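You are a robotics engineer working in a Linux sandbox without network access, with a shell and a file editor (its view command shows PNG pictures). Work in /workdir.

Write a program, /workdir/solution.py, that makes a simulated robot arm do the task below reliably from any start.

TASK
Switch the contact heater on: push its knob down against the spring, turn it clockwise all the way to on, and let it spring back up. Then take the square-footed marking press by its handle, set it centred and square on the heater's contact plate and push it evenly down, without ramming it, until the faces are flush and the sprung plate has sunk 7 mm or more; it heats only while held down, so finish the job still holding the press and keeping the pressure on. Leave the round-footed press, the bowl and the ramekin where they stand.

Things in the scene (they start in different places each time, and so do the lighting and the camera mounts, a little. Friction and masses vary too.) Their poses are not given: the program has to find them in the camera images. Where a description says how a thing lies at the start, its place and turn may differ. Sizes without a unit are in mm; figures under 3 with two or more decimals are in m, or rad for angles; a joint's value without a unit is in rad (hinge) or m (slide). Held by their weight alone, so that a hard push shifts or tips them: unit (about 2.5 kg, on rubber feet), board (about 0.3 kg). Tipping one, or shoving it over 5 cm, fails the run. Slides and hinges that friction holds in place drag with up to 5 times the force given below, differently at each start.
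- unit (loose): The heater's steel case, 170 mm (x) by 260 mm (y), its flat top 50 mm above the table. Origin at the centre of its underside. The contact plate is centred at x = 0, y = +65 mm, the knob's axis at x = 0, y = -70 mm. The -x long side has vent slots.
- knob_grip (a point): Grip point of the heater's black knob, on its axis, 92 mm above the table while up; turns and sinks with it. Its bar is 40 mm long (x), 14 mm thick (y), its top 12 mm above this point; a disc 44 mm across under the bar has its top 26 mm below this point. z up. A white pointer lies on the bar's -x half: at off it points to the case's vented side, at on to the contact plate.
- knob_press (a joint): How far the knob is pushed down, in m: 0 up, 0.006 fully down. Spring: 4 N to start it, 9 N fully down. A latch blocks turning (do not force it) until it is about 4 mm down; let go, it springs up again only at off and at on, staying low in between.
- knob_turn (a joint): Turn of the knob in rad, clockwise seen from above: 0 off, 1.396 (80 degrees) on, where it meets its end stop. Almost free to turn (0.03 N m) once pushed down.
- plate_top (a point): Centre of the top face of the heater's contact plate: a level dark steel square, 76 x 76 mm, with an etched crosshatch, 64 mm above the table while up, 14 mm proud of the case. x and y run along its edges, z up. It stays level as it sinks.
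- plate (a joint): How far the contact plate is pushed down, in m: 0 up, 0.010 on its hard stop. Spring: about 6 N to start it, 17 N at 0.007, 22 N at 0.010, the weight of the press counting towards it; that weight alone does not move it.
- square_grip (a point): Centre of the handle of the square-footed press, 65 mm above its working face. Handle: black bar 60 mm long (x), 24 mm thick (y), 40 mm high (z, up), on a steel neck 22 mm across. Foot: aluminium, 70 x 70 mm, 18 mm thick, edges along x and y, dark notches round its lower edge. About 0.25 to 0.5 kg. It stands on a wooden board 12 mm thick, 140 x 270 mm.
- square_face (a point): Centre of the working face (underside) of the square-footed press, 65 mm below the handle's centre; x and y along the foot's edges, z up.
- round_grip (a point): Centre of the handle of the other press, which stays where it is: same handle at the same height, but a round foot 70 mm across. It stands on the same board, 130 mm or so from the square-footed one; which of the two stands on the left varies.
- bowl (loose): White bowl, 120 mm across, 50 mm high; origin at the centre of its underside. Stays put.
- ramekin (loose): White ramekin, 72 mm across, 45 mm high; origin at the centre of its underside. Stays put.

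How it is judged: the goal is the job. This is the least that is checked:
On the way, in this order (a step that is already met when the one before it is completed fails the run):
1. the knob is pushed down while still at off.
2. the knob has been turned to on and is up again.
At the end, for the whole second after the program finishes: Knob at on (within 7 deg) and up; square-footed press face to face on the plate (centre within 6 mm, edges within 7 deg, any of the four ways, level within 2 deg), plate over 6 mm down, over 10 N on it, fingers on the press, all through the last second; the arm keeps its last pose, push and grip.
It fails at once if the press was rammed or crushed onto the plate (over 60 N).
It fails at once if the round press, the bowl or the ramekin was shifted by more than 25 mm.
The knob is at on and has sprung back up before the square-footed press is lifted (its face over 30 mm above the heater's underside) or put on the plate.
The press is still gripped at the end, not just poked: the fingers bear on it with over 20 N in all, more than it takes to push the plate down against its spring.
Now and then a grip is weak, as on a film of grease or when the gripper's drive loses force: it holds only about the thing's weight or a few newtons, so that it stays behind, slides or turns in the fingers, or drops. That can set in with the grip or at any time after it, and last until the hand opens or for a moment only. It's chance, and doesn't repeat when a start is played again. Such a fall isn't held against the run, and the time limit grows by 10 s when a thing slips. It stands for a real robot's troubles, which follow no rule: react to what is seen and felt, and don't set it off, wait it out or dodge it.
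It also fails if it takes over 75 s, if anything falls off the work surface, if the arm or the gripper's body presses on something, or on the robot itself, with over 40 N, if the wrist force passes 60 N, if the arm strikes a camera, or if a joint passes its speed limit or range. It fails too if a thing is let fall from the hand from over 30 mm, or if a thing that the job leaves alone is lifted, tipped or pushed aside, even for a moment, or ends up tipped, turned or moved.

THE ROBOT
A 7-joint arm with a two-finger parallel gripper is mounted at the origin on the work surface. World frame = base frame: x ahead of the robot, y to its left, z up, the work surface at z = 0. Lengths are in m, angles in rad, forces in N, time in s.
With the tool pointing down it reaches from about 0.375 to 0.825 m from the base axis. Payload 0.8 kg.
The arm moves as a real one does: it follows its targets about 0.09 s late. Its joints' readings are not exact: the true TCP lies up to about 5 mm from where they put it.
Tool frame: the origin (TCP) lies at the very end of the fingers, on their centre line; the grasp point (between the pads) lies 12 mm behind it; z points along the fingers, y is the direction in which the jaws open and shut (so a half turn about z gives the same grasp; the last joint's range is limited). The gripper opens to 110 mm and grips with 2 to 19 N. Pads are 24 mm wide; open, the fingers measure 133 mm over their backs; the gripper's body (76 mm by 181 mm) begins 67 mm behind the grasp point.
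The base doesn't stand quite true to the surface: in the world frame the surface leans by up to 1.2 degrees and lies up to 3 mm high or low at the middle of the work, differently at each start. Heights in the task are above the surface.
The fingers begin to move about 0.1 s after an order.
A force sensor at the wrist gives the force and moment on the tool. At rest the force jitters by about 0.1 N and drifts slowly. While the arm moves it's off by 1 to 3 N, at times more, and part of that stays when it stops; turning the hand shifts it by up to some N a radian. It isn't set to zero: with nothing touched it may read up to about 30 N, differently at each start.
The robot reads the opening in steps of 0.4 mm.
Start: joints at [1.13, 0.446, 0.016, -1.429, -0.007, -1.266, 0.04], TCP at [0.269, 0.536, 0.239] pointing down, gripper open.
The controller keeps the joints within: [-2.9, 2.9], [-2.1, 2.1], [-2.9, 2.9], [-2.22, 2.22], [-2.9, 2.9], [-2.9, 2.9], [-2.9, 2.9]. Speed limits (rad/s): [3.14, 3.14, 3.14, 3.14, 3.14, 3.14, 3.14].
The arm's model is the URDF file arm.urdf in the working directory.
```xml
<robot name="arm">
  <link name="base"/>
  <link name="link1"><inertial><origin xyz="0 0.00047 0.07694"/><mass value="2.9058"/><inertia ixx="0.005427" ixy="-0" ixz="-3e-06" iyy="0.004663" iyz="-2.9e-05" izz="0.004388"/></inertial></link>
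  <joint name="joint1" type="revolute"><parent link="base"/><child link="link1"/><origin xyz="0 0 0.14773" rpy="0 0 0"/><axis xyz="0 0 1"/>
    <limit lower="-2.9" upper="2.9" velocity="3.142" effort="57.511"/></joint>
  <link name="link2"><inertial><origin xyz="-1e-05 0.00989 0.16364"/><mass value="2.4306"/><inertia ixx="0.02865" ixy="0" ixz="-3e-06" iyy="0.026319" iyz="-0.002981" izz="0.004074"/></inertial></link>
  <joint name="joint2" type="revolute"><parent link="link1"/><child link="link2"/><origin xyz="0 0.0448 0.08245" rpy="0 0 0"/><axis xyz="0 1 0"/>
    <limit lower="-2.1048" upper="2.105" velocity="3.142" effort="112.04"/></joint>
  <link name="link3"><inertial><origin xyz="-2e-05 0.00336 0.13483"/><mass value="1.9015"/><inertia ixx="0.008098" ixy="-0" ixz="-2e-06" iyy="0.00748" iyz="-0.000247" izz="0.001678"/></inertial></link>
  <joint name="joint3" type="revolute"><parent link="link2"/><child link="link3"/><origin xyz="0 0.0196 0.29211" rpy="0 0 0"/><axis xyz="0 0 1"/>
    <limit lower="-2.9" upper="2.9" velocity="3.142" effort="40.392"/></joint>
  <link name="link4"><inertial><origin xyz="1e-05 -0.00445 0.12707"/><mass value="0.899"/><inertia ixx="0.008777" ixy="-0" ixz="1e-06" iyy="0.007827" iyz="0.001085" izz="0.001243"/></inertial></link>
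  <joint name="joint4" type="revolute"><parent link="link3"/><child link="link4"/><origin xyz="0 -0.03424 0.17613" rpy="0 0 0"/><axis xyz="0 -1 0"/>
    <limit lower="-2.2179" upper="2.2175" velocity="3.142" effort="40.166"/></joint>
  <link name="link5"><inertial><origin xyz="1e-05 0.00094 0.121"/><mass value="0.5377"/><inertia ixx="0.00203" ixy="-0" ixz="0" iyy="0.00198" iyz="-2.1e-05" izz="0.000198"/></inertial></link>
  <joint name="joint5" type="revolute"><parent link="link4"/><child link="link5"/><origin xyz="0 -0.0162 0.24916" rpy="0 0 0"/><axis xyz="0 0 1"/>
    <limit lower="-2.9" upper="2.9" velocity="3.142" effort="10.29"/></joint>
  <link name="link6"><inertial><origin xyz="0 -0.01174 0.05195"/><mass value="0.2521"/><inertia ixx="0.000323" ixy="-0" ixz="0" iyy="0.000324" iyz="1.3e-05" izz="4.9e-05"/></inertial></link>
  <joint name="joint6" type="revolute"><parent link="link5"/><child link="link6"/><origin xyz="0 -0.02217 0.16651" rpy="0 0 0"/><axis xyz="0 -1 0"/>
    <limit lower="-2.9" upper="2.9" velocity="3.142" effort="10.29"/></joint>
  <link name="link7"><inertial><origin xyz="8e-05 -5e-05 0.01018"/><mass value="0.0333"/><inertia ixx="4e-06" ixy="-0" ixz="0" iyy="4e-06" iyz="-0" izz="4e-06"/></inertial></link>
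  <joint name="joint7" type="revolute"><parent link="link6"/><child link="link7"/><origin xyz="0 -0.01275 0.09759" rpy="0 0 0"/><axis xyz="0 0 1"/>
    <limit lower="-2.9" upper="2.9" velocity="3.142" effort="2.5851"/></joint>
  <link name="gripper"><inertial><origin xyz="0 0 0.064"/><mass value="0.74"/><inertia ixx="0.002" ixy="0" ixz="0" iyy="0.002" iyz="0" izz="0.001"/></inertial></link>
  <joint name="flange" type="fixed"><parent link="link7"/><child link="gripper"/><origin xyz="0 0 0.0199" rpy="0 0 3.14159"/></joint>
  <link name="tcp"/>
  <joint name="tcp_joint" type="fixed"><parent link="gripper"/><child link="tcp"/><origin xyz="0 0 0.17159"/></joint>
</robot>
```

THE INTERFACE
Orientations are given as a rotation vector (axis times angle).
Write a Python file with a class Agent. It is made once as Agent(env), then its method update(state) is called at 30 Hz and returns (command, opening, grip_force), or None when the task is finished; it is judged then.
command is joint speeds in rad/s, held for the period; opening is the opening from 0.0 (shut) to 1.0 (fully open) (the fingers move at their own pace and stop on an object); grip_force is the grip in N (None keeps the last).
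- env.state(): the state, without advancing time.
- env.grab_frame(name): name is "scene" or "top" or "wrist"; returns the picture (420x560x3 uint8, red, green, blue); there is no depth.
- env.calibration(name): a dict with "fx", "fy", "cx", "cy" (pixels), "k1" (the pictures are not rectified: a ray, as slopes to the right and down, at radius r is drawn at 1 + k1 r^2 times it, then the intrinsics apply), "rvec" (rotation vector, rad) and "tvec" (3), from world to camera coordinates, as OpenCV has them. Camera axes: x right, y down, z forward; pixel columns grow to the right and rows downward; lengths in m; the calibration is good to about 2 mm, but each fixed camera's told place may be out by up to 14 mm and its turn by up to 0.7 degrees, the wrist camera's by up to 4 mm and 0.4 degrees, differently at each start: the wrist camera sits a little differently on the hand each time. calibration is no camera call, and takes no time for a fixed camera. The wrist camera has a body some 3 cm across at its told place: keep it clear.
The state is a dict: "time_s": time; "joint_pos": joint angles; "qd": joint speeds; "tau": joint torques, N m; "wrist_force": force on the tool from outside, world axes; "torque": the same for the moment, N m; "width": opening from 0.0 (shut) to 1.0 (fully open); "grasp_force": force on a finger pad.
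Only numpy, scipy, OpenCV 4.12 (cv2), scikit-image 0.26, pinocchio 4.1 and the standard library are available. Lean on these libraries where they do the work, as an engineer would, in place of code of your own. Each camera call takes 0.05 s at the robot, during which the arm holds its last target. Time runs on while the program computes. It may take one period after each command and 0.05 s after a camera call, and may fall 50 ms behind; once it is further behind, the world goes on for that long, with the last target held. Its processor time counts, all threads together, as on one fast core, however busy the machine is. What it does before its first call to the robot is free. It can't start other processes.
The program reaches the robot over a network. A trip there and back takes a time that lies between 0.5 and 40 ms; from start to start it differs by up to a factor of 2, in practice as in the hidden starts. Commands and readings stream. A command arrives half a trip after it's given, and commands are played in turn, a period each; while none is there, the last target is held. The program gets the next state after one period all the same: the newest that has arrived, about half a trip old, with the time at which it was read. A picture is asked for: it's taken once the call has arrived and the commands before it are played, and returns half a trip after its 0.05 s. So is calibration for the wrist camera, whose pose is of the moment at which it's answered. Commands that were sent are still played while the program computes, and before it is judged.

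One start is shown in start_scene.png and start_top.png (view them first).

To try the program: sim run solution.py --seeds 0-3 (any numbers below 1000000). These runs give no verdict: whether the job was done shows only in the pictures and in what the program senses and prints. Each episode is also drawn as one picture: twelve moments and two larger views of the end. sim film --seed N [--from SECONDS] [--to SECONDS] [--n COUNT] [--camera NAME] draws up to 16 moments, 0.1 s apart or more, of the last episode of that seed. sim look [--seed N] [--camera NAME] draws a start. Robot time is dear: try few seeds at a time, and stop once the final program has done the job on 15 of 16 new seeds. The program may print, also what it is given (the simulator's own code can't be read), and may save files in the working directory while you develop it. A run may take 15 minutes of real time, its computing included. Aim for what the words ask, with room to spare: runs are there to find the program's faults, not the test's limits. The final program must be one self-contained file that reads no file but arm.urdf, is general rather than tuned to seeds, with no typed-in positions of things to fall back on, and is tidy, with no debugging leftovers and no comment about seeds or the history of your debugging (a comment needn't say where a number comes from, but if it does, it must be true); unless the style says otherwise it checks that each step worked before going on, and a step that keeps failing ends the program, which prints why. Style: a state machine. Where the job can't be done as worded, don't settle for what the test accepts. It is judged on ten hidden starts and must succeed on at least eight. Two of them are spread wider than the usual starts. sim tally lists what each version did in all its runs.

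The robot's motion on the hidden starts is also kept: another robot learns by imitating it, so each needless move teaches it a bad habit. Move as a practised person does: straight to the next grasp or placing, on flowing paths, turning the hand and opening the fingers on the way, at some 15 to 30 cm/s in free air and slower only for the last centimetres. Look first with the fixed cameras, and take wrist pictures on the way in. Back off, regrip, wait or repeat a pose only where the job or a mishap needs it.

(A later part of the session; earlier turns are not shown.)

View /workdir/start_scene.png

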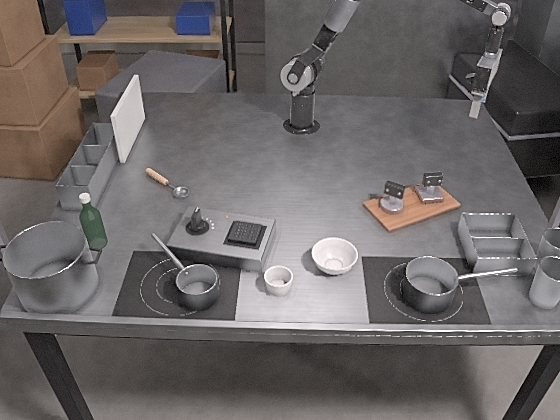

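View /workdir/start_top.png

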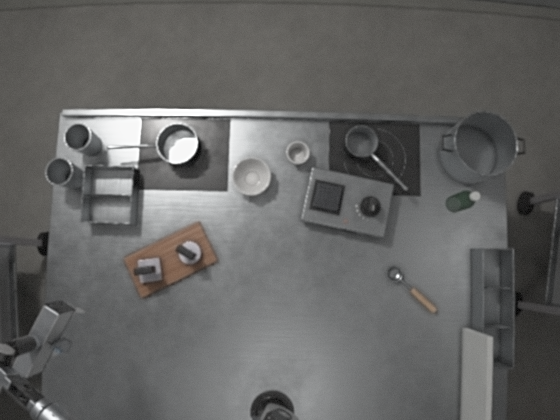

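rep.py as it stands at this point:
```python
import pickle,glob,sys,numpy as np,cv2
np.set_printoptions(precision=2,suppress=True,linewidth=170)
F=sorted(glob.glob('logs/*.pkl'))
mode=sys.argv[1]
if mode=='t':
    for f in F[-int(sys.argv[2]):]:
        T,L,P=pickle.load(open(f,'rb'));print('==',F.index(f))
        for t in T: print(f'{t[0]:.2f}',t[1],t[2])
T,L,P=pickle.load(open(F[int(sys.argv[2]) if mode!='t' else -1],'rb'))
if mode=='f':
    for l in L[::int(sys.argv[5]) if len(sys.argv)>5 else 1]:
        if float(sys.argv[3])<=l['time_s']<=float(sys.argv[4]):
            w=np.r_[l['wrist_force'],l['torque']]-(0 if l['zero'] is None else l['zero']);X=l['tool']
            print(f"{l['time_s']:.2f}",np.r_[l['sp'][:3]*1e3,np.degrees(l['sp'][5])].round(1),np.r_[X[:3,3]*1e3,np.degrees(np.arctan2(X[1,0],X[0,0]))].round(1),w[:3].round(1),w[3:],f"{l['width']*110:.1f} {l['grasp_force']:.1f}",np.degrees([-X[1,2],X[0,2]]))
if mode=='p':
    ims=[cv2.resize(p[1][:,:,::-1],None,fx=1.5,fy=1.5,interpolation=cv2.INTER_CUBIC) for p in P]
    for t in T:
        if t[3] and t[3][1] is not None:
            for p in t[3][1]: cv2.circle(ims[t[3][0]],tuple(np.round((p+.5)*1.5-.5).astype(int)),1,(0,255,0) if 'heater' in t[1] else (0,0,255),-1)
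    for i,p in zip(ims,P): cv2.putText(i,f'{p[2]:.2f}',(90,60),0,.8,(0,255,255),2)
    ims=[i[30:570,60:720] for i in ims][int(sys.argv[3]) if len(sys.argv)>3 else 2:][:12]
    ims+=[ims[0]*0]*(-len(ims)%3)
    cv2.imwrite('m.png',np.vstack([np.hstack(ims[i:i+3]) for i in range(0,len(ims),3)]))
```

```bash
cd /workdir; python rep.py f 1 2.7 6.2 2; echo; python rep.py f 1 8.9 15.5 2; echo;  python rep.py f 0 4.3 7.5 2; echo; python rep.py f 0 13.3 17 3
```

View /workdir/pics/film_20_0.png

```text
2.73 [442.2 151.5  86.6 -15.6] [442.3 151.5  88.6 -15.6] [ 0.6  0.6 -1.1] [ 0.03 -0.02 -0.01] 28.1 0.0 [ 0.01 -0.01]
2.80 [442.2 151.5  86.5 -15.6] [442.4 151.5  87.1 -15.6] [ 0.5  0.4 -0.8] [ 0.03 -0.02 -0.01] 28.1 0.0 [0.01 0.  ]
2.87 [442.2 151.5  86.5 -15.6] [442.6 151.6  86.8 -15.6] [0. 0. 0.] [0. 0. 0.] 28.1 0.0 [-0.    0.03]
2.93 [442.2 151.5  86.5 -15.6] [442.8 151.6  86.5 -15.6] [ 0.2  0.2 -0. ] [ 0.01 -0.01  0.  ] 28.1 0.0 [0.   0.03]
3.00 [442.2 151.5  86.5 -15.6] [442.7 151.6  86.2 -15.6] [ 0.  -0.1  0. ] [0.   0.02 0.01] 26.5 0.0 [ 0.02 -0.01]
3.07 [442.2 151.5  86.5 -15.6] [442.5 151.6  85.9 -15.6] [ 0.2  0.2 -0. ] [ 0.   -0.    0.01] 19.2 0.0 [ 0.03 -0.04]
3.13 [442.2 151.5  86.5 -15.6] [442.6 152.   85.8 -15.6] [-0.3  0.2  2.4] [ 0.14  0.01 -0.05] 13.8 18.9 [ 0.01 -0.03]
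3.20 [442.2 151.5  86.5 -15.6] [442.7 152.   85.8 -15.6] [-0.   0.6  0.3] [ 0.18  0.02 -0.04] 13.8 18.9 [ 0.   -0.03]
3.27 [442.2 151.5  85.2 -15.6] [442.6 151.9  85.9 -15.6] [ 0.9  0.8 -1.7] [ 0.2  -0.13 -0.05] 13.8 18.9 [-0.   -0.02]
3.33 [442.2 151.5  83.9 -15.6] [442.7 151.9  85.8 -15.6] [-0.6  0.7  3. ] [ 0.18  0.14 -0.04] 13.8 18.9 [-0.01 -0.  ]
3.40 [442.2 151.5  82.7 -15.6] [442.7 151.9  85.4 -15.6] [-1.6  0.5  3.7] [ 0.16  0.33 -0.04] 13.8 18.9 [-0.02  0.03]
3.47 [442.2 151.5  81.5 -15.6] [442.7 152.   84.8 -15.6] [-1.9  0.7  4. ] [ 0.15  0.41 -0.04] 13.8 18.9 [-0.05  0.1 ]
3.53 [442.2 151.5  80.4 -15.6] [442.7 151.9  84.3 -15.6] [-2.2  0.7  4.2] [ 0.14  0.54 -0.03] 13.8 18.9 [-0.07  0.17]
3.60 [442.2 151.5  79.3 -15.6] [442.7 152.   83.7 -15.6] [-3.1  0.7  4.8] [ 0.14  0.66 -0.04] 13.8 18.9 [-0.1   0.22]
3.67 [442.2 151.5  78.3 -15.6] [442.7 152.   82.7 -15.6] [-3.2  0.6  5.7] [ 0.15  0.7  -0.05] 13.8 18.9 [-0.1   0.22]
3.73 [442.2 151.5  77.4 -15.6] [442.7 152.1  81.6 -15.6] [-3.4  0.6  6.6] [ 0.16  0.76 -0.05] 13.8 18.9 [-0.1   0.22]
3.80 [442.1 151.5  76.6 -15.6] [442.7 152.   80.7 -15.6] [-3.5  0.5  7.5] [ 0.13  0.81 -0.04] 13.8 18.9 [-0.1   0.21]
3.87 [442.1 151.6  75.8 -15.6] [442.7 152.1  79.9 -15.6] [-3.7  0.5  8. ] [ 0.15  0.86 -0.05] 13.8 18.9 [-0.1   0.21]
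3.93 [442.  151.6  75.9 -15.7] [442.8 152.   79.6 -15.6] [-5.6  0.4 14.5] [ 0.14  1.21 -0.05] 13.8 19.0 [-0.1   0.22]
4.00 [441.8 151.6  76.1 -16.5] [442.8 152.1  79.6 -15.7] [-6.6  0.2 15.3] [ 0.09  1.37 -0.04] 13.8 19.0 [-0.1   0.22]
4.07 [441.6 151.6  76.5 -18.3] [442.8 152.1  79.6 -16. ] [-6.3 -0.2 15.5] [0.05 1.36 0.1 ] 13.8 19.0 [-0.09  0.22]
4.13 [441.4 151.5  76.7 -21.3] [442.8 152.2  79.6 -16.9] [-5.8 -2.6 15.1] [-0.3   1.25  0.12] 13.8 19.0 [-0.08  0.22]
4.20 [441.4 151.5  76.7 -25.5] [442.7 152.1  79.7 -19.1] [-2.9 -1.4 10.9] [-0.12  0.74  0.11] 13.8 19.0 [-0.08  0.27]
4.27 [441.4 151.5  76.7 -30.2] [442.5 151.9  79.6 -22.4] [-0.8 -0.4 14.2] [0.14 0.33 0.13] 13.8 19.0 [-0.12  0.33]
4.33 [441.4 151.5  76.8 -35.1] [442.5 151.8  79.6 -26.6] [-0.6  0.2 12.8] [0.16 0.19 0.13] 13.8 19.0 [-0.14  0.37]
4.40 [441.4 151.5  76.9 -39.9] [442.4 151.7  79.6 -31.3] [-1.7  0.1 13.8] [0.13 0.4  0.15] 13.8 19.0 [-0.14  0.38]
4.47 [441.4 151.5  77.  -44.8] [442.3 151.5  79.5 -36.1] [-1.3  0.2 13.1] [0.12 0.43 0.16] 13.8 19.0 [-0.14  0.38]
4.53 [441.4 151.5  77.1 -49.6] [442.2 151.4  79.5 -41. ] [-0.9  0.  12.9] [0.11 0.42 0.17] 13.8 19.0 [-0.13  0.36]
4.60 [441.4 151.5  77.1 -54.5] [442.1 151.3  79.5 -45.8] [-1.  -0.5 13.2] [0.1  0.45 0.17] 13.8 19.0 [-0.12  0.35]
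4.67 [441.4 151.5  77.2 -59.4] [442.  151.2  79.5 -50.7] [-1.5 -1.7 13. ] [0.11 0.5  0.18] 13.8 19.0 [-0.12  0.33]
4.73 [441.4 151.5  77.3 -64.2] [441.9 151.1  79.5 -55.6] [-1.4 -1.5 13.8] [0.1  0.53 0.2 ] 13.8 19.0 [-0.11  0.31]
4.80 [441.4 151.5  77.3 -69.1] [441.8 151.1  79.5 -60.4] [-2.2 -1.6 12.7] [0.11 0.55 0.2 ] 13.8 19.0 [-0.11  0.29]
4.87 [441.4 151.5  77.4 -73.9] [441.6 151.   79.5 -65.3] [-1.8 -1.8 13.1] [0.11 0.57 0.21] 13.8 19.0 [-0.1   0.27]
4.93 [441.4 151.5  77.4 -78.8] [441.5 151.   79.5 -70.1] [-1.9 -1.  13.4] [0.12 0.61 0.2 ] 13.8 19.0 [-0.1   0.25]
5.00 [441.4 151.5  77.5 -83.6] [441.3 150.9  79.5 -75. ] [-2.1 -2.1 13. ] [0.14 0.66 0.21] 13.8 19.0 [-0.09  0.23]
5.07 [441.4 151.5  77.5 -87.8] [441.2 150.9  79.5 -79.8] [-2.7 -2.1 12.1] [0.16 0.67 0.21] 13.8 19.0 [-0.09  0.22]
5.13 [441.3 151.5  77.5 -91.1] [441.1 150.9  79.5 -84.4] [-4.1 -1.9 12.4] [0.21 0.75 0.21] 13.8 19.0 [-0.09  0.2 ]
5.20 [441.2 151.4  77.5 -93.3] [441.  150.9  79.5 -88.2] [-3.6 -2.3 13.2] [0.22 0.8  0.21] 13.8 19.0 [-0.08  0.19]
5.27 [441.2 151.4  77.6 -94.8] [441.  150.8  79.5 -91.3] [-3.8 -2.1 13.6] [0.27 0.89 0.23] 13.8 19.0 [-0.08  0.18]
5.33 [441.1 151.4  77.9 -96. ] [441.  150.8  79.4 -93.5] [-5.5 -0.7 16. ] [0.47 1.13 0.22] 13.8 19.0 [-0.08  0.15]
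5.40 [440.9 151.3  78.3 -97.3] [441.  150.9  79.4 -95. ] [-7.3 -1.1 20.2] [0.34 1.42 0.23] 13.8 19.0 [-0.02  0.08]
5.47 [440.6 151.3  78.6 -98.8] [441.  150.9  79.5 -96.2] [-8.1 -2.5 14.6] [0.14 1.56 0.29] 13.8 19.0 [0.01 0.04]
5.53 [440.6 151.3  79.  -98.8] [441.  151.   79.5 -97.3] [-7.2 -2.7 13.5] [0.13 1.4  0.6 ] 13.8 19.2 [0.05 0.03]
5.60 [440.6 151.3  80.9 -98.8] [441.  151.   79.5 -98. ] [-6.1 -2.5 10.5] [0.14 1.1  0.66] 14.2 19.3 [0.08 0.02]
5.67 [440.6 151.3  83.4 -98.8] [441.  151.   79.8 -98.2] [-4.7 -2.5  7.7] [0.12 0.87 0.7 ] 14.2 19.4 [0.09 0.03]
5.73 [440.6 151.3  84.5 -98.8] [441.3 151.1  81.4 -98.6] [-1.3 -1.9 -0. ] [0.2  0.16 0.12] 15.8 0.0 [0.05 0.08]
5.80 [440.6 151.3  84.6 -98.8] [441.5 151.1  83.  -98.7] [-1.4 -1.7 -0. ] [0.2  0.16 0.13] 23.1 0.0 [0.02 0.1 ]
5.87 [440.6 151.3  86.  -98.8] [441.6 151.1  84.  -98.7] [-1.4 -1.8 -0.1] [0.21 0.13 0.13] 31.9 0.0 [0.01 0.1 ]
5.93 [440.6 151.3  90.6 -98.8] [441.2 151.   84.6 -98.8] [-1.1 -1.5 -0.3] [0.2  0.14 0.12] 41.1 0.0 [0.02 0.03]
6.00 [440.6 151.3  98.8 -98.8] [440.5 150.8  86.7 -98.8] [-0.8 -1.3 -0.3] [0.22 0.12 0.12] 50.4 0.0 [ 0.06 -0.07]
6.07 [440.6 151.3 109.3 -98.8] [438.3 150.   91.3 -98.8] [-1.3 -1.2 -0.5] [0.21 0.12 0.13] 54.6 0.0 [ 0.14 -0.31]
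6.13 [440.6 151.3 119.6 -98.8] [436.4 149.3  99.2 -98.8] [-2.2 -1.9 -0.7] [0.18 0.16 0.13] 55.8 0.0 [ 0.21 -0.49]
6.20 [440.6 151.3 127.4 -98.8] [436.6 149.4 109.6 -98.8] [-1.8 -1.9  0.2] [0.21 0.13 0.13] 55.8 0.0 [ 0.18 -0.42]

8.96 [ 660.1 -144.3   64.3    4.4] [ 660.5 -144.3   65.2    4.4] [-0.5 -0.3 -0.6] [-0.01  0.01 -0.01] 38.1 0.0 [0.02 0.02]
9.03 [ 660.1 -144.3   64.3    4.4] [ 660.4 -144.3   64.6    4.4] [0. 0. 0.] [0. 0. 0.] 38.1 0.0 [0.02 0.03]
9.09 [ 660.1 -144.3   64.3    4.4] [ 660.  -144.3   64.6    4.4] [-0.2 -0.   0.1] [ 0.01  0.   -0.02] 38.1 0.0 [0.02 0.01]
9.16 [ 660.1 -144.3   64.3    4.4] [ 659.7 -144.3   64.5    4.4] [ 0.1  0.1 -0. ] [0.01 0.   0.  ] 36.5 0.0 [ 0.02 -0.01]
9.22 [ 660.1 -144.3   64.3    4.4] [ 659.4 -144.2   64.3    4.4] [-0.1 -0.  -0.2] [-0.01  0.   -0.01] 29.2 0.0 [ 0.01 -0.04]
9.29 [ 660.1 -144.3   64.3    4.4] [ 659.2 -144.4   64.2    4.3] [ 0.8 -0.1  2. ] [ 0.13 -0.1  -0.03] 23.8 19.0 [ 0.01 -0.05]
9.36 [ 660.1 -144.3   64.3    4.4] [ 659.  -144.3   64.2    4.3] [ 0.7 -0.1  1.3] [ 0.1  -0.11 -0.03] 23.8 19.0 [ 0.   -0.05]
9.43 [ 660.1 -144.3   64.6    4.4] [ 659.1 -144.3   64.2    4.4] [-0.4  0.1  1.9] [ 0.17  0.11 -0.01] 23.8 19.0 [ 0.   -0.05]
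9.49 [ 660.1 -144.3   66.8    4.4] [ 659.1 -144.3   64.3    4.4] [-0.8  0.2  1. ] [0.18 0.16 0.01] 23.8 19.0 [ 0.   -0.05]
9.56 [ 660.1 -144.3   72.3    4.4] [ 659.  -144.1   64.4    4.4] [ 0.6 -0.  -3.7] [-0.02 -0.06 -0.01] 23.8 18.9 [-0.02 -0.1 ]
9.62 [ 660.1 -144.3   81.5    4.4] [ 658.  -143.7   65.1    4.4] [ 0.6  0.2 -3.8] [ 0.01 -0.01 -0.01] 23.8 18.9 [-0.09 -0.37]
9.69 [ 660.1 -144.2   93.9    4.4] [ 657.1 -143.4   69.     4.4] [ 0.2  0.1 -5.3] [ 0.01  0.01 -0.01] 23.8 18.9 [-0.15 -0.63]
9.76 [ 659.4 -142.6  108.3    4.3] [ 657.4 -143.5   79.     4.4] [ 0.3  0.2 -4.8] [ 0.    0.   -0.02] 23.8 18.9 [-0.14 -0.63]
9.88 [ 657.1 -137.6  122.9    4.1] [ 660.2 -143.9  100.1    4.3] [ 0.8 -0.3 -3.7] [-0.07 -0.16 -0.01] 23.8 18.9 [ 0.02 -0.04]
9.94 [ 653.  -128.2  137.6    3.7] [ 658.2 -141.7  111.     4.3] [-0.2  0.  -5.2] [-0.1   0.   -0.01] 23.8 18.9 [ 0.   -0.19]
10.01 [ 647.1 -114.8  152.1    3.1] [ 655.5 -136.3  125.1    3.9] [-1.   0.1 -5.8] [-0.1   0.07 -0.  ] 23.8 18.9 [ 0.03 -0.17]
10.07 [639.9 -98.6 165.2   2.5] [ 653.9 -127.   142.2    3.4] [ 1.  -0.1 -3.6] [-0.14 -0.1  -0.  ] 23.8 18.9 [0.12 0.24]
10.14 [632.4 -81.6 175.3   1.7] [ 649.7 -113.2  158.5    2.8] [ 1.   0.1 -4. ] [-0.08 -0.04  0.01] 23.8 18.9 [0.16 0.54]
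10.21 [624.8 -64.5 181.6   1. ] [643.1 -96.3 171.7   2.2] [-0.8  0.5 -2.9] [-0.02  0.02  0.  ] 23.8 18.9 [0.13 0.64]
10.28 [617.3 -47.4 184.5   0.3] [635.7 -78.3 181.2   1.6] [-1.  -0.5 -2.5] [0.   0.04 0.01] 23.8 18.9 [0.08 0.7 ]
10.34 [609.7 -30.4 185.1  -0.4] [628.1 -60.6 187.    0.9] [ 0.1 -0.5 -3.3] [0.   0.02 0.01] 23.8 18.9 [0.06 0.68]
10.41 [602.2 -13.3 185.2  -1.1] [620.2 -43.3 189.3   0.2] [-0.8  0.4 -2.6] [0.02 0.02 0.02] 23.8 18.9 [0.03 0.62]
10.47 [594.7   3.8 185.2  -1.8] [612.4 -25.9 189.6  -0.5] [ 0.7 -0.1 -3. ] [0.01 0.04 0.  ] 23.8 18.9 [0.01 0.56]
10.54 [587.1  20.9 185.2  -2.5] [604.5  -8.7 189.2  -1.2] [ 1.2 -0.7 -3. ] [-0.    0.04 -0.  ] 23.8 18.9 [-0.    0.48]
10.61 [579.6  37.9 185.2  -3.2] [596.9   8.5 188.9  -1.9] [ 0.4 -1.1 -3.7] [-0.    0.03  0.  ] 23.8 18.9 [-0.02  0.46]
10.68 [572.   55.  185.2  -3.9] [589.3  25.7 188.9  -2.6] [ 0.6 -0.7 -2.2] [0.01 0.05 0.  ] 23.8 18.9 [-0.03  0.45]
10.74 [564.5  72.1 185.2  -4.7] [581.7  42.6 188.9  -3.4] [ 0.7 -1.1 -3. ] [0.01 0.04 0.  ] 23.8 18.9 [-0.06  0.44]
10.81 [556.9  89.2 185.2  -5.4] [574.1  59.3 188.9  -4.2] [-0.5 -1.4 -3.5] [0.   0.04 0.01] 23.8 18.9 [-0.08  0.44]
10.88 [549.4 106.2 185.2  -6.1] [566.6  75.8 188.9  -5. ] [-0.2 -0.9 -3.6] [-0.    0.05  0.02] 23.8 18.9 [-0.09  0.44]
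10.94 [541.8 123.3 185.2  -6.8] [559.1  92.1 189.   -5.8] [ 0.6 -0.9 -3.9] [0.01 0.06 0.02] 23.8 18.9 [-0.1   0.44]
11.01 [534.3 140.4 185.2  -7.5] [551.6 108.5 189.   -6.6] [ 0.2 -0.8 -3.4] [-0.03  0.06  0.01] 23.8 18.9 [-0.08  0.44]
11.07 [526.7 157.4 185.2  -8.2] [544.2 125.6 189.   -7.4] [ 0.3 -0.3 -4.4] [-0.02  0.07  0.02] 23.8 18.9 [-0.09  0.44]
11.14 [519.2 174.5 185.2  -8.9] [536.7 142.9 189.   -8.1] [-0.8 -0.3 -3.3] [-0.    0.05  0.02] 23.8 18.9 [-0.12  0.43]
11.21 [511.6 191.6 185.2  -9.6] [529.2 160.1 189.   -8.8] [-0.4  0.7 -4.3] [-0.    0.06  0.01] 23.8 18.9 [-0.13  0.43]
11.28 [504.1 208.7 185.2 -10.3] [521.7 177.3 189.   -9.5] [-0.3 -0.3 -2.8] [-0.01  0.06  0.02] 23.8 18.9 [-0.15  0.42]
11.34 [496.5 225.7 185.  -11.1] [514.2 194.5 189.  -10.2] [-0.1 -0.4 -3.8] [0.   0.06 0.03] 23.8 18.9 [-0.16  0.41]
11.41 [489.1 242.7 183.7 -11.8] [506.7 211.8 188.9 -10.9] [ 0.7 -1.7 -4.7] [-0.    0.06  0.01] 23.8 18.9 [-0.17  0.41]
11.53 [483.  258.1 180.5 -12.6] [496.4 235.6 188.4 -11.6] [ 0.  -1.  -4.4] [-0.04  0.06  0.03] 23.8 18.9 [-0.27  0.41]
11.59 [479.6 269.9 175.3 -13.5] [492.  246.5 188.3 -12.4] [-0.3 -0.8 -2.7] [-0.09  0.08  0.03] 23.8 18.9 [-0.27  0.59]
11.66 [478.3 277.5 168.6 -14.3] [487.  260.1 185.9 -13.2] [-0.  -0.7 -2. ] [0.07 0.13 0.03] 23.8 18.9 [-0.38  0.69]
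11.72 [477.7 281.1 161.5 -14.7] [483.5 271.5 180.6 -13.9] [-0.3 -0.2 -2.3] [0.1  0.16 0.03] 23.8 18.9 [-0.43  0.68]
11.79 [477.4 282.  155.  -14.7] [482.4 279.4 174.  -14.4] [-0.3  0.2 -2.8] [0.09 0.08 0.04] 23.8 18.9 [-0.48  0.72]
11.86 [477.3 282.1 150.1 -14.7] [481.6 283.3 166.3 -14.6] [-0.3 -0.2 -3. ] [0.09 0.06 0.03] 23.8 18.9 [-0.46  0.66]
11.93 [477.3 282.1 147.3 -14.7] [480.  283.9 158.4 -14.6] [ 0.7 -0.8 -3.7] [0.02 0.09 0.03] 23.8 18.9 [-0.33  0.44]
11.99 [477.4 282.1 146.1 -14.7] [478.7 283.5 152.3 -14.6] [0. 0. 0.] [0. 0. 0.] 23.8 18.9 [-0.2   0.23]
12.11 [477.8 282.  144.4 -14.9] [478.  282.9 148.  -14.7] [0.  0.  0.6] [0.02 0.   0.01] 23.8 18.9 [-0.09  0.11]
12.18 [478.9 281.9 139.9 -15.2] [478.7 282.7 147.3 -14.7] [-0.  0.  1.] [ 0.03 -0.01 -0.  ] 23.8 18.9 [-0.1   0.19]
12.24 [480.  281.7 133.9 -15.6] [479.8 282.5 145.1 -14.9] [0.1 0.3 1.4] [-0.   -0.02  0.01] 23.8 18.9 [-0.11  0.29]
12.31 [480.6 281.6 129.4 -15.8] [480.9 282.3 140.2 -15.3] [0.3 0.1 1.2] [ 0.04 -0.02  0.01] 23.8 18.9 [-0.12  0.28]
12.38 [480.7 281.6 127.1 -15.8] [481.3 281.9 134.  -15.6] [ 0.1  0.2 -0.1] [ 0.04 -0.04  0.  ] 23.8 18.9 [-0.06  0.17]
12.44 [480.7 281.6 125.7 -15.8] [481.1 281.4 129.2 -15.7] [-0.4  0.3  0.4] [ 0.02 -0.02  0.  ] 23.8 18.9 [0.02 0.03]
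12.51 [480.7 281.6 124.4 -15.8] [481.  281.4 126.7 -15.8] [-0.   0.5  0.3] [ 0.02 -0.01  0.01] 23.8 18.9 [ 0.03 -0.  ]
12.57 [480.7 281.6 123.1 -15.8] [481.1 281.6 125.6 -15.8] [0.1 0.3 0.7] [ 0.03 -0.03  0.  ] 23.8 18.9 [-0.    0.05]
12.64 [480.7 281.6 121.7 -15.8] [481.4 281.9 124.7 -15.8] [-0.   0.2  0.9] [ 0.02 -0.02 -0.  ] 23.8 18.9 [-0.04  0.1 ]
12.71 [480.7 281.6 120.4 -15.8] [481.4 281.9 123.5 -15.8] [ 0.  -0.1  0.9] [ 0.03 -0.03  0.01] 23.8 18.9 [-0.05  0.11]
12.78 [480.7 281.6 119.1 -15.8] [481.3 281.9 122.2 -15.8] [0.1 0.2 0.6] [ 0.04 -0.02  0.  ] 23.8 18.9 [-0.05  0.11]
12.84 [480.7 281.6 117.7 -15.8] [481.5 281.9 121.4 -15.8] [-1.  -0.1  7. ] [0.01 0.34 0.02] 23.8 18.9 [-0.05  0.13]
12.91 [480.7 281.6 116.4 -15.8] [482.2 282.3 121.  -15.8] [-0.8 -0.5  7.6] [-0.06  0.35  0.  ] 23.8 18.9 [-0.11  0.23]
12.97 [480.7 281.6 115.2 -15.8] [482.6 282.4 120.1 -15.8] [-0.9 -0.6  9.5] [-0.07  0.41  0.02] 23.8 18.9 [-0.14  0.29]
13.04 [480.7 281.6 114.2 -15.8] [482.5 282.4 118.9 -15.8] [-1.2 -0.8 11.1] [-0.1   0.44  0.02] 23.8 18.9 [-0.14  0.29]
13.11 [480.7 281.6 113.3 -15.8] [482.6 282.4 118.  -15.8] [-1.8 -0.6 12.2] [-0.12  0.5   0.  ] 23.8 19.0 [-0.15  0.29]
13.18 [480.7 281.6 112.5 -15.8] [482.9 282.6 117.4 -15.8] [-1.8 -0.7 13.4] [-0.11  0.51  0.  ] 23.8 19.0 [-0.17  0.34]
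13.24 [480.7 281.6 111.8 -15.8] [483.2 282.7 116.9 -15.9] [-2.  -0.8 14. ] [-0.12  0.56  0.01] 23.8 19.0 [-0.18  0.38]
13.31 [480.7 281.6 111.1 -15.8] [483.3 282.7 116.4 -15.9] [-2.  -1.  14.7] [-0.15  0.6   0.  ] 23.8 19.0 [-0.19  0.41]
13.38 [480.7 281.6 110.5 -15.8] [483.5 282.8 116.  -15.9] [-2.2 -0.8 15.4] [-0.16  0.61  0.  ] 23.8 19.0 [-0.21  0.44]
13.44 [480.7 281.6 110.  -15.8] [483.7 282.8 115.6 -15.9] [-2.6 -0.8 16.2] [-0.17  0.63  0.02] 23.8 19.0 [-0.22  0.46]
13.51 [480.7 281.6 109.6 -15.8] [483.7 282.9 115.2 -15.9] [-2.6 -0.8 16.6] [-0.19  0.66  0.02] 23.8 19.0 [-0.23  0.47]
13.57 [480.7 281.6 109.2 -15.8] [483.9 282.9 114.9 -15.9] [-2.6 -1.  17. ] [-0.2   0.67  0.01] 23.8 19.0 [-0.23  0.49]
13.64 [480.7 281.6 108.8 -15.8] [484.  283.  114.7 -15.9] [-2.7 -1.1 17.4] [-0.21  0.7   0.01] 23.8 19.0 [-0.24  0.51]
13.71 [480.7 281.6 108.5 -15.8] [484.  283.  114.4 -15.9] [-3.  -1.2 17.9] [-0.22  0.73  0.02] 23.8 19.0 [-0.24  0.52]
13.78 [480.7 281.6 108.2 -15.8] [484.  283.  114.1 -15.9] [-3.  -1.2 18.4] [-0.24  0.76  0.01] 23.8 19.0 [-0.24  0.52]
13.84 [480.7 281.6 108.  -15.8] [484.  283.  113.9 -15.9] [-3.2 -1.3 18.6] [-0.26  0.77  0.03] 23.8 19.0 [-0.25  0.52]
13.91 [480.7 281.6 107.8 -15.8] [484.2 283.1 113.8 -15.9] [-2.8 -1.1 18.9] [-0.23  0.71  0.02] 23.8 19.0 [-0.26  0.55]
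13.97 [480.6 281.6 107.6 -15.8] [484.3 283.1 113.7 -15.9] [-3.  -1.1 19.3] [-0.26  0.72  0.01] 23.8 19.0 [-0.27  0.56]
14.04 [480.6 281.6 107.4 -15.8] [484.4 283.2 113.6 -15.9] [-2.9 -1.  19.2] [-0.27  0.75  0.02] 23.8 19.0 [-0.27  0.57]
14.11 [480.6 281.6 107.2 -15.8] [484.4 283.2 113.5 -15.9] [-3.2 -1.2 19.4] [-0.28  0.79  0.03] 23.8 19.0 [-0.28  0.58]
14.18 [480.6 281.6 107.1 -15.8] [484.5 283.2 113.4 -15.9] [-2.8 -1.  19.6] [-0.29  0.71  0.01] 23.8 19.0 [-0.28  0.59]
14.24 [480.6 281.6 106.9 -15.8] [484.6 283.2 113.3 -15.9] [-2.9 -1.1 19.6] [-0.29  0.75  0.01] 23.8 19.0 [-0.29  0.6 ]
14.36 [480.6 281.6 106.9 -15.8] [484.6 283.2 113.1 -15.9] [-2.7 -1.1 19.8] [-0.27  0.69  0.02] 23.8 19.0 [-0.29  0.61]
14.43 [480.6 281.6 106.9 -15.8] [484.7 283.3 113.1 -15.9] [-2.7 -1.1 19.9] [-0.27  0.7   0.02] 23.8 19.0 [-0.3   0.62]
14.49 [480.6 281.6 106.9 -15.8] [484.6 283.2 113.1 -15.9] [-2.7 -1.1 19.9] [-0.26  0.69  0.02] 23.8 19.0 [-0.3   0.62]
14.56 [480.6 281.6 106.9 -15.8] [484.6 283.3 113.1 -15.9] [-2.7 -1.2 20. ] [-0.27  0.7   0.01] 23.8 19.0 [-0.29  0.61]
14.62 [480.6 281.6 106.9 -15.8] [484.7 283.2 113.1 -15.9] [-2.7 -1.1 19.8] [-0.28  0.7   0.02] 23.8 19.0 [-0.3   0.62]
14.69 [480.6 281.6 106.9 -15.8] [484.7 283.3 113.1 -15.9] [-2.7 -1.1 19.9] [-0.28  0.7   0.03] 23.8 19.0 [-0.3   0.62]
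14.76 [480.6 281.6 106.9 -15.8] [484.7 283.2 113.1 -15.9] [-2.7 -1.1 19.9] [-0.27  0.7   0.03] 23.8 19.0 [-0.3   0.62]
14.82 [480.6 281.6 106.9 -15.8] [484.7 283.2 113.1 -15.9] [-2.7 -1.1 19.9] [-0.27  0.7   0.01] 23.8 19.0 [-0.3   0.62]
14.89 [480.6 281.6 106.9 -15.8] [484.6 283.3 113.1 -15.9] [-2.7 -1.1 20. ] [-0.28  0.7   0.03] 23.8 19.0 [-0.3   0.62]
14.96 [480.6 281.6 106.9 -15.8] [484.7 283.3 113.1 -15.9] [-2.7 -1.  19.9] [-0.26  0.7   0.03] 23.8 19.0 [-0.3   0.62]
15.03 [480.6 281.6 106.9 -15.8] [484.7 283.2 113.1 -15.9] [-2.7 -1.1 19.9] [-0.27  0.7   0.03] 23.8 19.0 [-0.29  0.61]
15.09 [480.6 281.6 106.9 -15.8] [484.6 283.3 113.1 -15.9] [-2.7 -1.1 19.9] [-0.27  0.7   0.02] 23.8 19.0 [-0.3   0.61]
15.16 [480.6 281.6 106.9 -15.8] [484.7 283.3 113.1 -15.9] [-2.7 -1.1 19.9] [-0.27  0.7   0.02] 23.8 19.0 [-0.3   0.62]
15.22 [480.6 281.6 106.9 -15.8] [484.7 283.3 113.1 -15.9] [-2.7 -1.1 20. ] [-0.26  0.7   0.02] 23.8 19.0 [-0.3   0.62]
15.29 [480.6 281.6 106.9 -15.8] [484.7 283.3 113.1 -15.9] [-2.7 -1.  19.9] [-0.26  0.7   0.02] 23.8 19.0 [-0.3   0.62]

4.34 [ 615.1 -252.8   80.9   16.2] [ 615.5 -253.    81.5   16.2] [-0.5  0.7  0.6] [ 0.05  0.04 -0.01] 28.1 0.0 [0.03 0.04]
4.41 [ 615.1 -252.8   80.9   16.2] [ 615.6 -253.2   81.5   16.2] [-0.2 -0.  -0. ] [0.01 0.   0.01] 28.1 0.0 [0.04 0.07]
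4.47 [ 615.1 -252.8   80.9   16.2] [ 615.7 -253.2   81.4   16.2] [-0.1 -0.  -0.2] [-0.   -0.   -0.01] 28.1 0.0 [0.05 0.08]
4.54 [ 615.1 -252.8   80.9   16.2] [ 615.8 -253.2   81.4   16.2] [-0.1 -0.  -0.2] [ 0.01  0.   -0.  ] 23.1 0.0 [0.05 0.08]
4.61 [ 615.1 -252.7   80.9   16.2] [ 615.6 -252.6   81.2   16.2] [-1.6  6.3  3.5] [ 1.37  0.35 -0.01] 15.0 4.0 [-0.03  0.03]
4.67 [ 615.1 -252.7   80.9   16.2] [ 615.4 -251.9   80.8   16.2] [-1.5  1.6  3.3] [ 0.28  0.28 -0.03] 13.8 19.0 [-0.07 -0.03]
4.74 [ 615.1 -252.7   80.2   16.2] [ 615.5 -251.9   80.8   16.2] [-1.6  2.2  3.4] [ 0.47  0.3  -0.02] 13.8 19.0 [-0.06 -0.03]
4.81 [ 615.  -252.7   79.1   16.2] [ 615.5 -251.9   80.8   16.2] [-2.3  2.5  3.6] [ 0.49  0.43 -0.03] 13.8 19.0 [-0.04 -0.03]
4.88 [ 615.  -252.7   77.9   16.2] [ 615.5 -252.    80.4   16.2] [-2.3  2.8  4. ] [ 0.56  0.45 -0.03] 13.8 19.0 [-0.03  0.01]
4.94 [ 615.  -252.6   76.8   16.2] [ 615.5 -252.    79.9   16.2] [-2.7  3.1  4.3] [ 0.62  0.55 -0.03] 13.8 19.0 [-0.01  0.05]
5.01 [ 614.9 -252.6   75.7   16.2] [ 615.5 -252.    79.5   16.2] [-3.3  3.4  4.7] [ 0.71  0.65 -0.02] 13.8 19.0 [0.  0.1]
5.08 [ 614.9 -252.5   74.6   16.2] [ 615.5 -252.    78.8   16.2] [-3.7  3.9  5.2] [ 0.8   0.74 -0.02] 13.8 19.0 [0.02 0.12]
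5.14 [ 614.8 -252.4   73.7   16.2] [ 615.5 -252.    77.9   16.2] [-3.5  3.8  6.1] [ 0.81  0.75 -0.02] 13.8 19.0 [0.02 0.14]
5.21 [ 614.7 -252.3   72.8   16.2] [ 615.4 -252.    77.1   16.2] [-3.7  4.   6.6] [ 0.83  0.79 -0.02] 13.8 19.0 [0.03 0.15]
5.28 [ 614.6 -252.2   71.9   16.2] [ 615.4 -251.9   76.4   16.2] [-3.8  4.   7.2] [ 0.84  0.82 -0.01] 13.8 19.0 [0.04 0.15]
5.34 [ 614.5 -252.1   71.1   16.2] [ 615.4 -252.    75.8   16.2] [-4.2  4.   7.7] [ 0.85  0.86 -0.02] 13.8 19.0 [0.05 0.17]
5.41 [ 614.4 -252.    70.5   16.2] [ 615.4 -252.    75.2   16.2] [-4.5  4.2 10.1] [ 0.89  0.9  -0.01] 13.8 19.0 [0.06 0.19]
5.47 [ 614.2 -251.8   70.4   16.1] [ 615.4 -252.    75.1   16.2] [-5.5  4.9 12.4] [ 1.02  1.13 -0.  ] 13.8 19.0 [0.08 0.2 ]
5.54 [ 614.  -251.7   70.6   15.3] [ 615.4 -252.    75.1   16.2] [-5.8  5.3 14.4] [1.1  1.23 0.01] 13.8 19.0 [0.09 0.21]
5.61 [ 613.8 -251.5   70.8   13.5] [ 615.4 -252.    75.    15.9] [-6.2  5.4 14.8] [1.11 1.27 0.05] 13.8 19.0 [0.09 0.21]
5.67 [ 613.6 -251.3   71.    10.5] [ 615.5 -252.    75.1   14.8] [-6.1  4.1 14.3] [0.82 1.3  0.04] 13.8 19.0 [0.08 0.23]
5.74 [ 613.5 -251.2   70.9    6.4] [ 615.4 -252.    75.2   12.6] [-4.4  3.7 10.2] [0.67 0.9  0.06] 13.8 19.0 [0.05 0.31]
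5.81 [ 613.5 -251.2   70.8    1.6] [ 615.2 -252.2   75.1    9.3] [-1.9  2.4 13.1] [0.51 0.39 0.07] 13.8 19.0 [0.06 0.41]
5.88 [ 613.5 -251.2   70.9   -3.3] [ 615.1 -252.2   75.1    5. ] [-0.2  1.9 12.3] [0.34 0.1  0.07] 13.8 19.0 [0.1  0.48]
5.94 [ 613.5 -251.2   70.8   -8.1] [ 615.1 -252.3   75.     0.4] [-1.2  2.3 12.8] [0.42 0.26 0.06] 13.8 19.0 [0.11 0.5 ]
6.01 [ 613.5 -251.2   70.9  -13. ] [ 615.1 -252.5   75.    -4.4] [-1.4  2.3 13.5] [0.43 0.28 0.07] 13.8 19.0 [0.13 0.51]
6.08 [ 613.5 -251.2   71.   -17.8] [ 615.  -252.6   75.    -9.3] [-0.8  1.7 13.5] [0.36 0.27 0.08] 13.8 19.0 [0.15 0.51]
6.14 [ 613.5 -251.2   71.   -22.7] [ 615.  -252.8   75.   -14.2] [-0.7  2.6 12.6] [0.34 0.24 0.09] 13.8 19.0 [0.16 0.5 ]
6.21 [ 613.5 -251.2   71.   -27.5] [ 614.9 -252.9   75.   -19. ] [-1.2  2.5 12.7] [0.3  0.24 0.11] 13.8 19.0 [0.17 0.49]
6.28 [ 613.5 -251.2   71.1  -32.4] [ 614.9 -253.1   75.   -23.9] [-1.2  2.3 12.6] [0.29 0.24 0.12] 13.8 19.0 [0.18 0.49]
6.34 [ 613.5 -251.2   71.   -37.3] [ 614.8 -253.2   75.   -28.8] [-1.7  2.2 11.7] [0.25 0.25 0.13] 13.8 19.0 [0.18 0.48]
6.41 [ 613.5 -251.2   71.   -42.1] [ 614.7 -253.3   74.9  -33.6] [-1.   2.8 12.9] [0.24 0.27 0.15] 13.8 19.0 [0.19 0.47]
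6.47 [ 613.5 -251.2   70.9  -47. ] [ 614.6 -253.4   74.9  -38.5] [-1.1  2.1 11.9] [0.22 0.31 0.16] 13.8 19.0 [0.19 0.46]
6.54 [ 613.4 -251.2   70.9  -51.8] [ 614.5 -253.5   74.9  -43.3] [-1.6  2.9 12.5] [0.22 0.32 0.16] 13.8 19.0 [0.2  0.45]
6.61 [ 613.4 -251.2   70.9  -56. ] [ 614.4 -253.6   74.9  -48.2] [-1.9  2.7 12.1] [0.21 0.34 0.19] 13.8 19.0 [0.2  0.44]
6.67 [ 613.4 -251.2   71.   -59.3] [ 614.3 -253.6   74.9  -52.7] [-2.2  2.3 12.8] [0.22 0.37 0.19] 13.8 19.0 [0.21 0.43]
6.74 [ 613.4 -251.2   71.1  -61.5] [ 614.2 -253.7   74.9  -56.6] [-1.9  2.3 13.2] [0.21 0.4  0.21] 13.8 19.1 [0.22 0.41]
6.81 [ 613.4 -251.1   71.   -63. ] [ 614.2 -253.8   74.8  -59.6] [-2.1  3.1 11.8] [0.22 0.41 0.22] 13.8 19.1 [0.22 0.41]
6.88 [ 613.4 -251.1   71.1  -64.2] [ 614.1 -253.8   74.8  -61.8] [-2.4  4.2 14.3] [0.49 0.56 0.22] 13.8 19.1 [0.26 0.37]
6.94 [ 613.2 -250.9   71.5  -65.5] [ 614.3 -253.8   74.8  -63.2] [-4.5  4.9 19.7] [0.61 0.87 0.22] 13.8 19.1 [0.32 0.29]
7.01 [ 613.2 -250.9   71.7  -66.2] [ 614.3 -253.9   74.8  -64.5] [-6.   4.6 15.7] [0.59 1.14 0.36] 13.8 19.1 [0.33 0.23]
7.08 [ 613.2 -250.9   72.9  -66.2] [ 614.3 -253.9   74.8  -65.4] [-6.5  4.7 15.7] [0.62 1.24 0.61] 13.8 19.2 [0.35 0.18]
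7.14 [ 613.2 -250.9   75.3  -66.2] [ 614.4 -253.7   74.9  -65.7] [-5.4  3.7 12.2] [0.41 0.99 0.68] 14.2 19.3 [0.35 0.16]
7.21 [ 613.2 -250.9   77.3  -66.2] [ 614.4 -253.7   75.1  -65.8] [-3.8  2.3  7.4] [0.16 0.62 0.71] 14.2 19.3 [0.34 0.15]
7.28 [ 613.2 -250.9   77.7  -66.2] [ 614.5 -253.2   75.4  -66.3] [-0.5  0.7 -0.2] [ 0.07 -0.1   0.19] 18.8 0.0 [0.23 0.19]
7.34 [ 613.2 -250.9   78.1  -66.2] [ 613.5 -252.6   75.4  -66.3] [-1.4  1.2 -0.3] [ 0.08 -0.07  0.19] 27.3 0.0 [0.12 0.01]
7.41 [ 613.2 -250.9   80.9  -66.2] [ 613.2 -252.2   75.8  -66.3] [-1.1  0.9 -0.3] [ 0.07 -0.08  0.18] 36.5 0.0 [ 0.08 -0.04]
7.47 [ 613.2 -250.9   87.4  -66.2] [ 612.9 -251.8   77.3  -66.3] [-1.   1.1 -0.3] [ 0.09 -0.07  0.18] 45.8 0.0 [ 0.03 -0.09]

13.31 [ 578.1 -123.9  145.6  -74. ] [ 573.9 -119.5  157.8  -74.6] [ 0.7 -0.8 -2.8] [-0.15  0.01 -0.03] 23.8 19.0 [0.16 0.05]
13.41 [ 578.1 -124.1  141.3  -74. ] [ 576.6 -125.   148.6  -74.3] [-0.3 -1.2 -3.6] [-0.09  0.03 -0.03] 23.8 19.0 [0.11 0.04]
13.56 [ 578.1 -124.   139.9  -74. ] [ 580.1 -123.9  143.7  -74. ] [0.3 0.4 0.3] [ 0.03  0.01 -0.01] 23.8 19.0 [0.05 0.29]
13.66 [ 577.6 -123.6  133.3  -74.1] [ 581.  -123.7  143.1  -73.9] [0.6 0.3 0.9] [ 0.02  0.01 -0.  ] 23.8 19.0 [0.07 0.43]
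13.76 [ 577.1 -123.1  123.3  -74.1] [ 580.7 -123.7  137.6  -73.9] [0.8 0.2 1.2] [0.01 0.01 0.  ] 23.8 19.0 [0.1  0.48]
13.86 [ 577.  -123.   118.5  -74.1] [ 578.7 -123.1  126.7  -74. ] [ 0.5  0.4 -0.9] [0.01 0.03 0.  ] 23.8 19.0 [0.04 0.21]
13.96 [ 577.  -123.   116.4  -74.1] [ 577.1 -122.8  119.3  -74. ] [-0.1  0.8 -0.1] [ 0.01  0.04 -0.01] 23.8 19.0 [-0.   -0.02]
14.06 [ 577.  -123.   114.4  -74.1] [ 577.5 -123.1  117.   -74.1] [0.3 0.3 0.3] [0.01 0.03 0.  ] 23.8 19.0 [0.01 0.04]
14.16 [ 577.  -123.   112.4  -74.1] [ 578.2 -123.6  116.1  -74.1] [0.3 0.6 4.5] [0.01 0.16 0.01] 23.8 19.0 [0.07 0.17]
14.26 [ 577.  -123.   110.4  -74.1] [ 578.8 -123.6  115.4  -74.1] [-0.6  0.6  7.1] [ 0.    0.4  -0.02] 23.8 19.0 [0.08 0.27]
14.36 [ 577.  -123.   108.4  -74.1] [ 578.7 -124.   113.3  -74.1] [-0.4  0.4  7.8] [-0.03  0.36 -0.02] 23.8 19.0 [0.11 0.28]
14.46 [ 577.  -123.   106.6  -74.1] [ 578.7 -123.9  111.3  -74.1] [-0.6  1.   9.8] [-0.04  0.5  -0.02] 23.8 19.1 [0.1  0.27]
14.56 [ 577.  -123.   105.2  -74.1] [ 578.8 -123.9  109.9  -74.1] [-1.3  1.2 11.9] [-0.    0.72 -0.03] 23.8 19.1 [0.11 0.28]
14.66 [ 577.  -123.   104.   -74.1] [ 578.8 -123.8  108.9  -74.1] [-1.6  1.3 13.6] [ 0.02  0.89 -0.03] 24.2 19.2 [0.11 0.29]
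14.76 [ 577.  -123.   103.   -74.1] [ 578.9 -123.8  108.   -74.1] [-2.   1.6 14.8] [ 0.07  1.02 -0.04] 24.2 19.2 [0.12 0.3 ]
14.86 [ 577.  -123.   102.2  -74.1] [ 579.  -123.9  107.4  -74.1] [-2.2  1.5 16. ] [ 0.06  1.08 -0.05] 24.2 19.2 [0.13 0.33]
14.96 [ 577.  -123.   101.5  -74.1] [ 579.3 -124.   106.9  -74.1] [-2.4  1.5 16.5] [ 0.08  1.14 -0.05] 24.2 19.3 [0.14 0.36]
15.06 [ 577.  -123.   100.9  -74.1] [ 579.4 -124.1  106.5  -74.1] [-2.4  1.6 17.2] [ 0.06  1.15 -0.04] 24.2 19.3 [0.15 0.39]
15.16 [ 577.  -123.   100.4  -74.1] [ 579.6 -124.1  106.1  -74.1] [-2.5  1.6 17.7] [ 0.09  1.15 -0.06] 24.2 19.3 [0.16 0.41]
15.26 [ 577.  -123.    99.9  -74.1] [ 579.8 -124.1  105.8  -74.1] [-2.6  1.5 18. ] [ 0.05  1.15 -0.05] 24.2 19.4 [0.16 0.44]
15.36 [ 577.  -123.    99.5  -74.1] [ 579.8 -124.1  105.4  -74.1] [-2.7  1.7 18.6] [ 0.12  1.18 -0.04] 24.2 19.4 [0.17 0.44]
15.46 [ 577.  -123.    99.2  -74.1] [ 579.9 -124.2  105.2  -74.1] [-2.6  1.6 18.9] [ 0.09  1.19 -0.04] 24.2 19.4 [0.18 0.47]
15.56 [ 577.  -123.    98.9  -74.1] [ 580.1 -124.3  105.   -74.1] [-2.7  1.5 19.1] [ 0.07  1.13 -0.03] 24.2 19.3 [0.19 0.5 ]
15.66 [ 577.  -123.    98.6  -74.1] [ 580.1 -124.2  104.8  -74.1] [-3.3  1.7 19.2] [ 0.08  1.19 -0.03] 24.2 19.3 [0.19 0.49]
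15.76 [ 577.  -122.9   98.4  -74.1] [ 580.4 -124.4  104.7  -74.1] [-2.6  1.8 19.3] [ 0.11  1.13 -0.04] 24.2 19.4 [0.2  0.54]
15.86 [ 577.  -122.9   98.2  -74.1] [ 580.4 -124.4  104.5  -74.1] [-2.7  1.5 19.7] [ 0.07  1.13 -0.02] 24.2 19.4 [0.19 0.54]
16.01 [ 577.  -122.9   98.1  -74.1] [ 580.4 -124.4  104.3  -74.1] [-2.7  1.5 20.1] [ 0.08  1.15 -0.04] 24.2 19.4 [0.19 0.55]
16.11 [ 577.  -122.9   98.1  -74.1] [ 580.4 -124.3  104.3  -74.1] [-2.8  1.5 20.1] [ 0.09  1.16 -0.05] 24.2 19.4 [0.2  0.55]
16.21 [ 577.  -122.9   98.1  -74.1] [ 580.4 -124.4  104.3  -74.1] [-2.8  1.5 20.1] [ 0.09  1.15 -0.04] 24.2 19.4 [0.2  0.55]
16.31 [ 577.  -122.9   98.1  -74.1] [ 580.4 -124.3  104.3  -74.1] [-2.8  1.5 20.1] [ 0.09  1.15 -0.04] 24.2 19.4 [0.2  0.55]
16.41 [ 577.  -122.9   98.1  -74.1] [ 580.4 -124.4  104.3  -74.1] [-2.9  1.5 20.2] [ 0.08  1.16 -0.05] 24.2 19.4 [0.2  0.55]
16.51 [ 577.  -122.9   98.1  -74.1] [ 580.4 -124.4  104.3  -74.1] [-2.8  1.5 20.1] [ 0.07  1.15 -0.04] 24.2 19.4 [0.2  0.55]
16.61 [ 577.  -122.9   98.1  -74.1] [ 580.4 -124.3  104.3  -74.1] [-2.8  1.5 20.1] [ 0.06  1.15 -0.05] 24.2 19.4 [0.2  0.55]
16.71 [ 577.  -122.9   98.1  -74.1] [ 580.4 -124.4  104.3  -74.1] [-2.8  1.5 20. ] [ 0.07  1.16 -0.05] 24.2 19.4 [0.21 0.55]
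16.81 [ 577.  -122.9   98.1  -74.1] [ 580.4 -124.4  104.3  -74.1] [-2.8  1.6 20.1] [ 0.07  1.15 -0.04] 24.2 19.4 [0.21 0.54]
16.91 [ 577.  -122.9   98.1  -74.1] [ 580.4 -124.3  104.3  -74.1] [-2.8  1.4 20.1] [ 0.06  1.15 -0.04] 24.2 19.4 [0.2  0.55]
```

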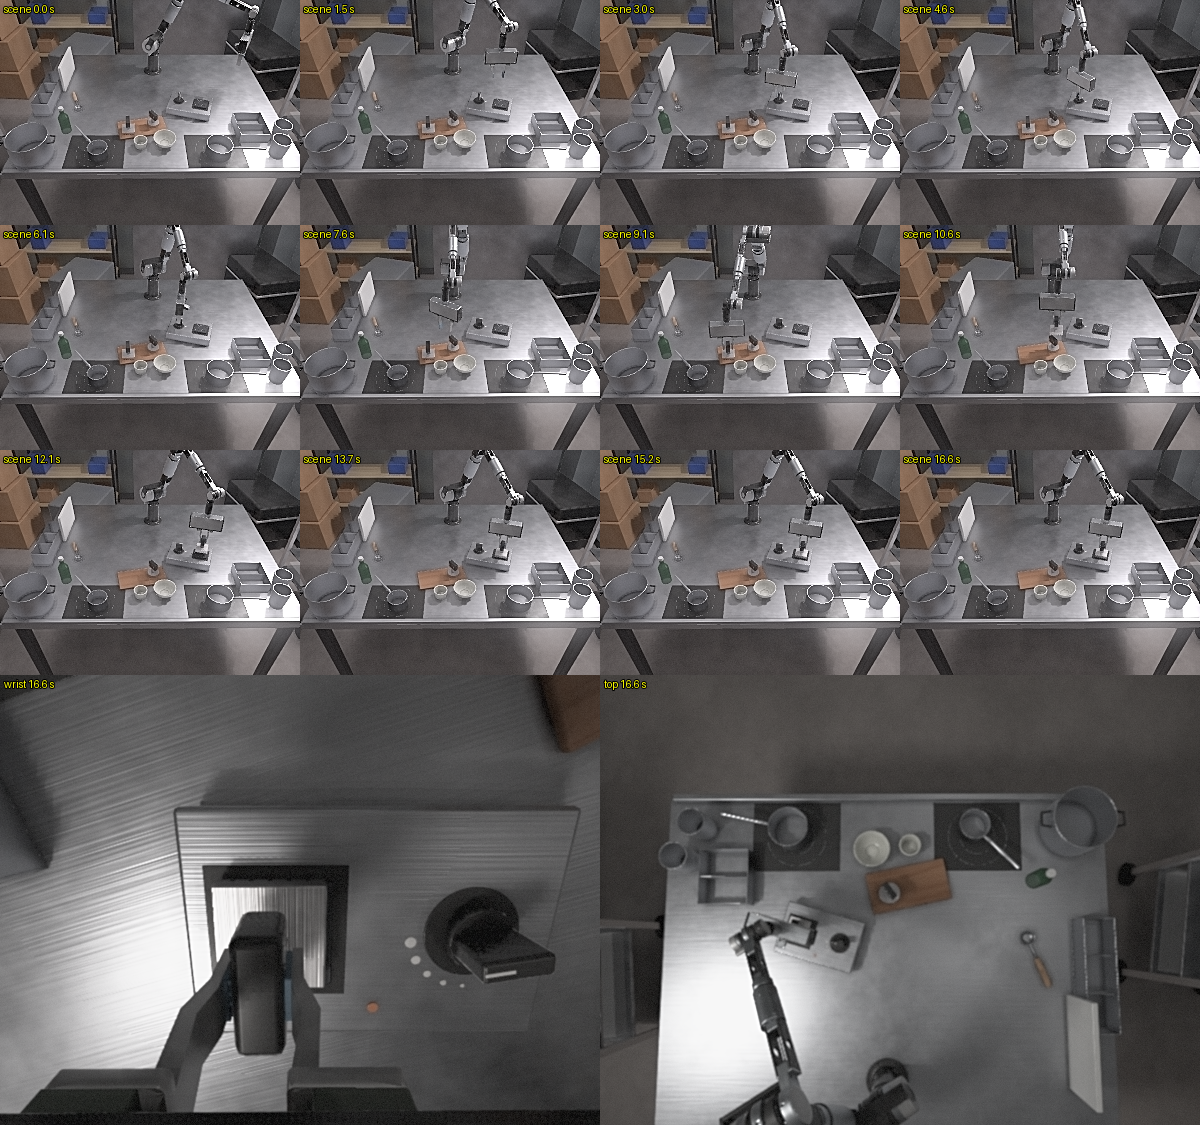

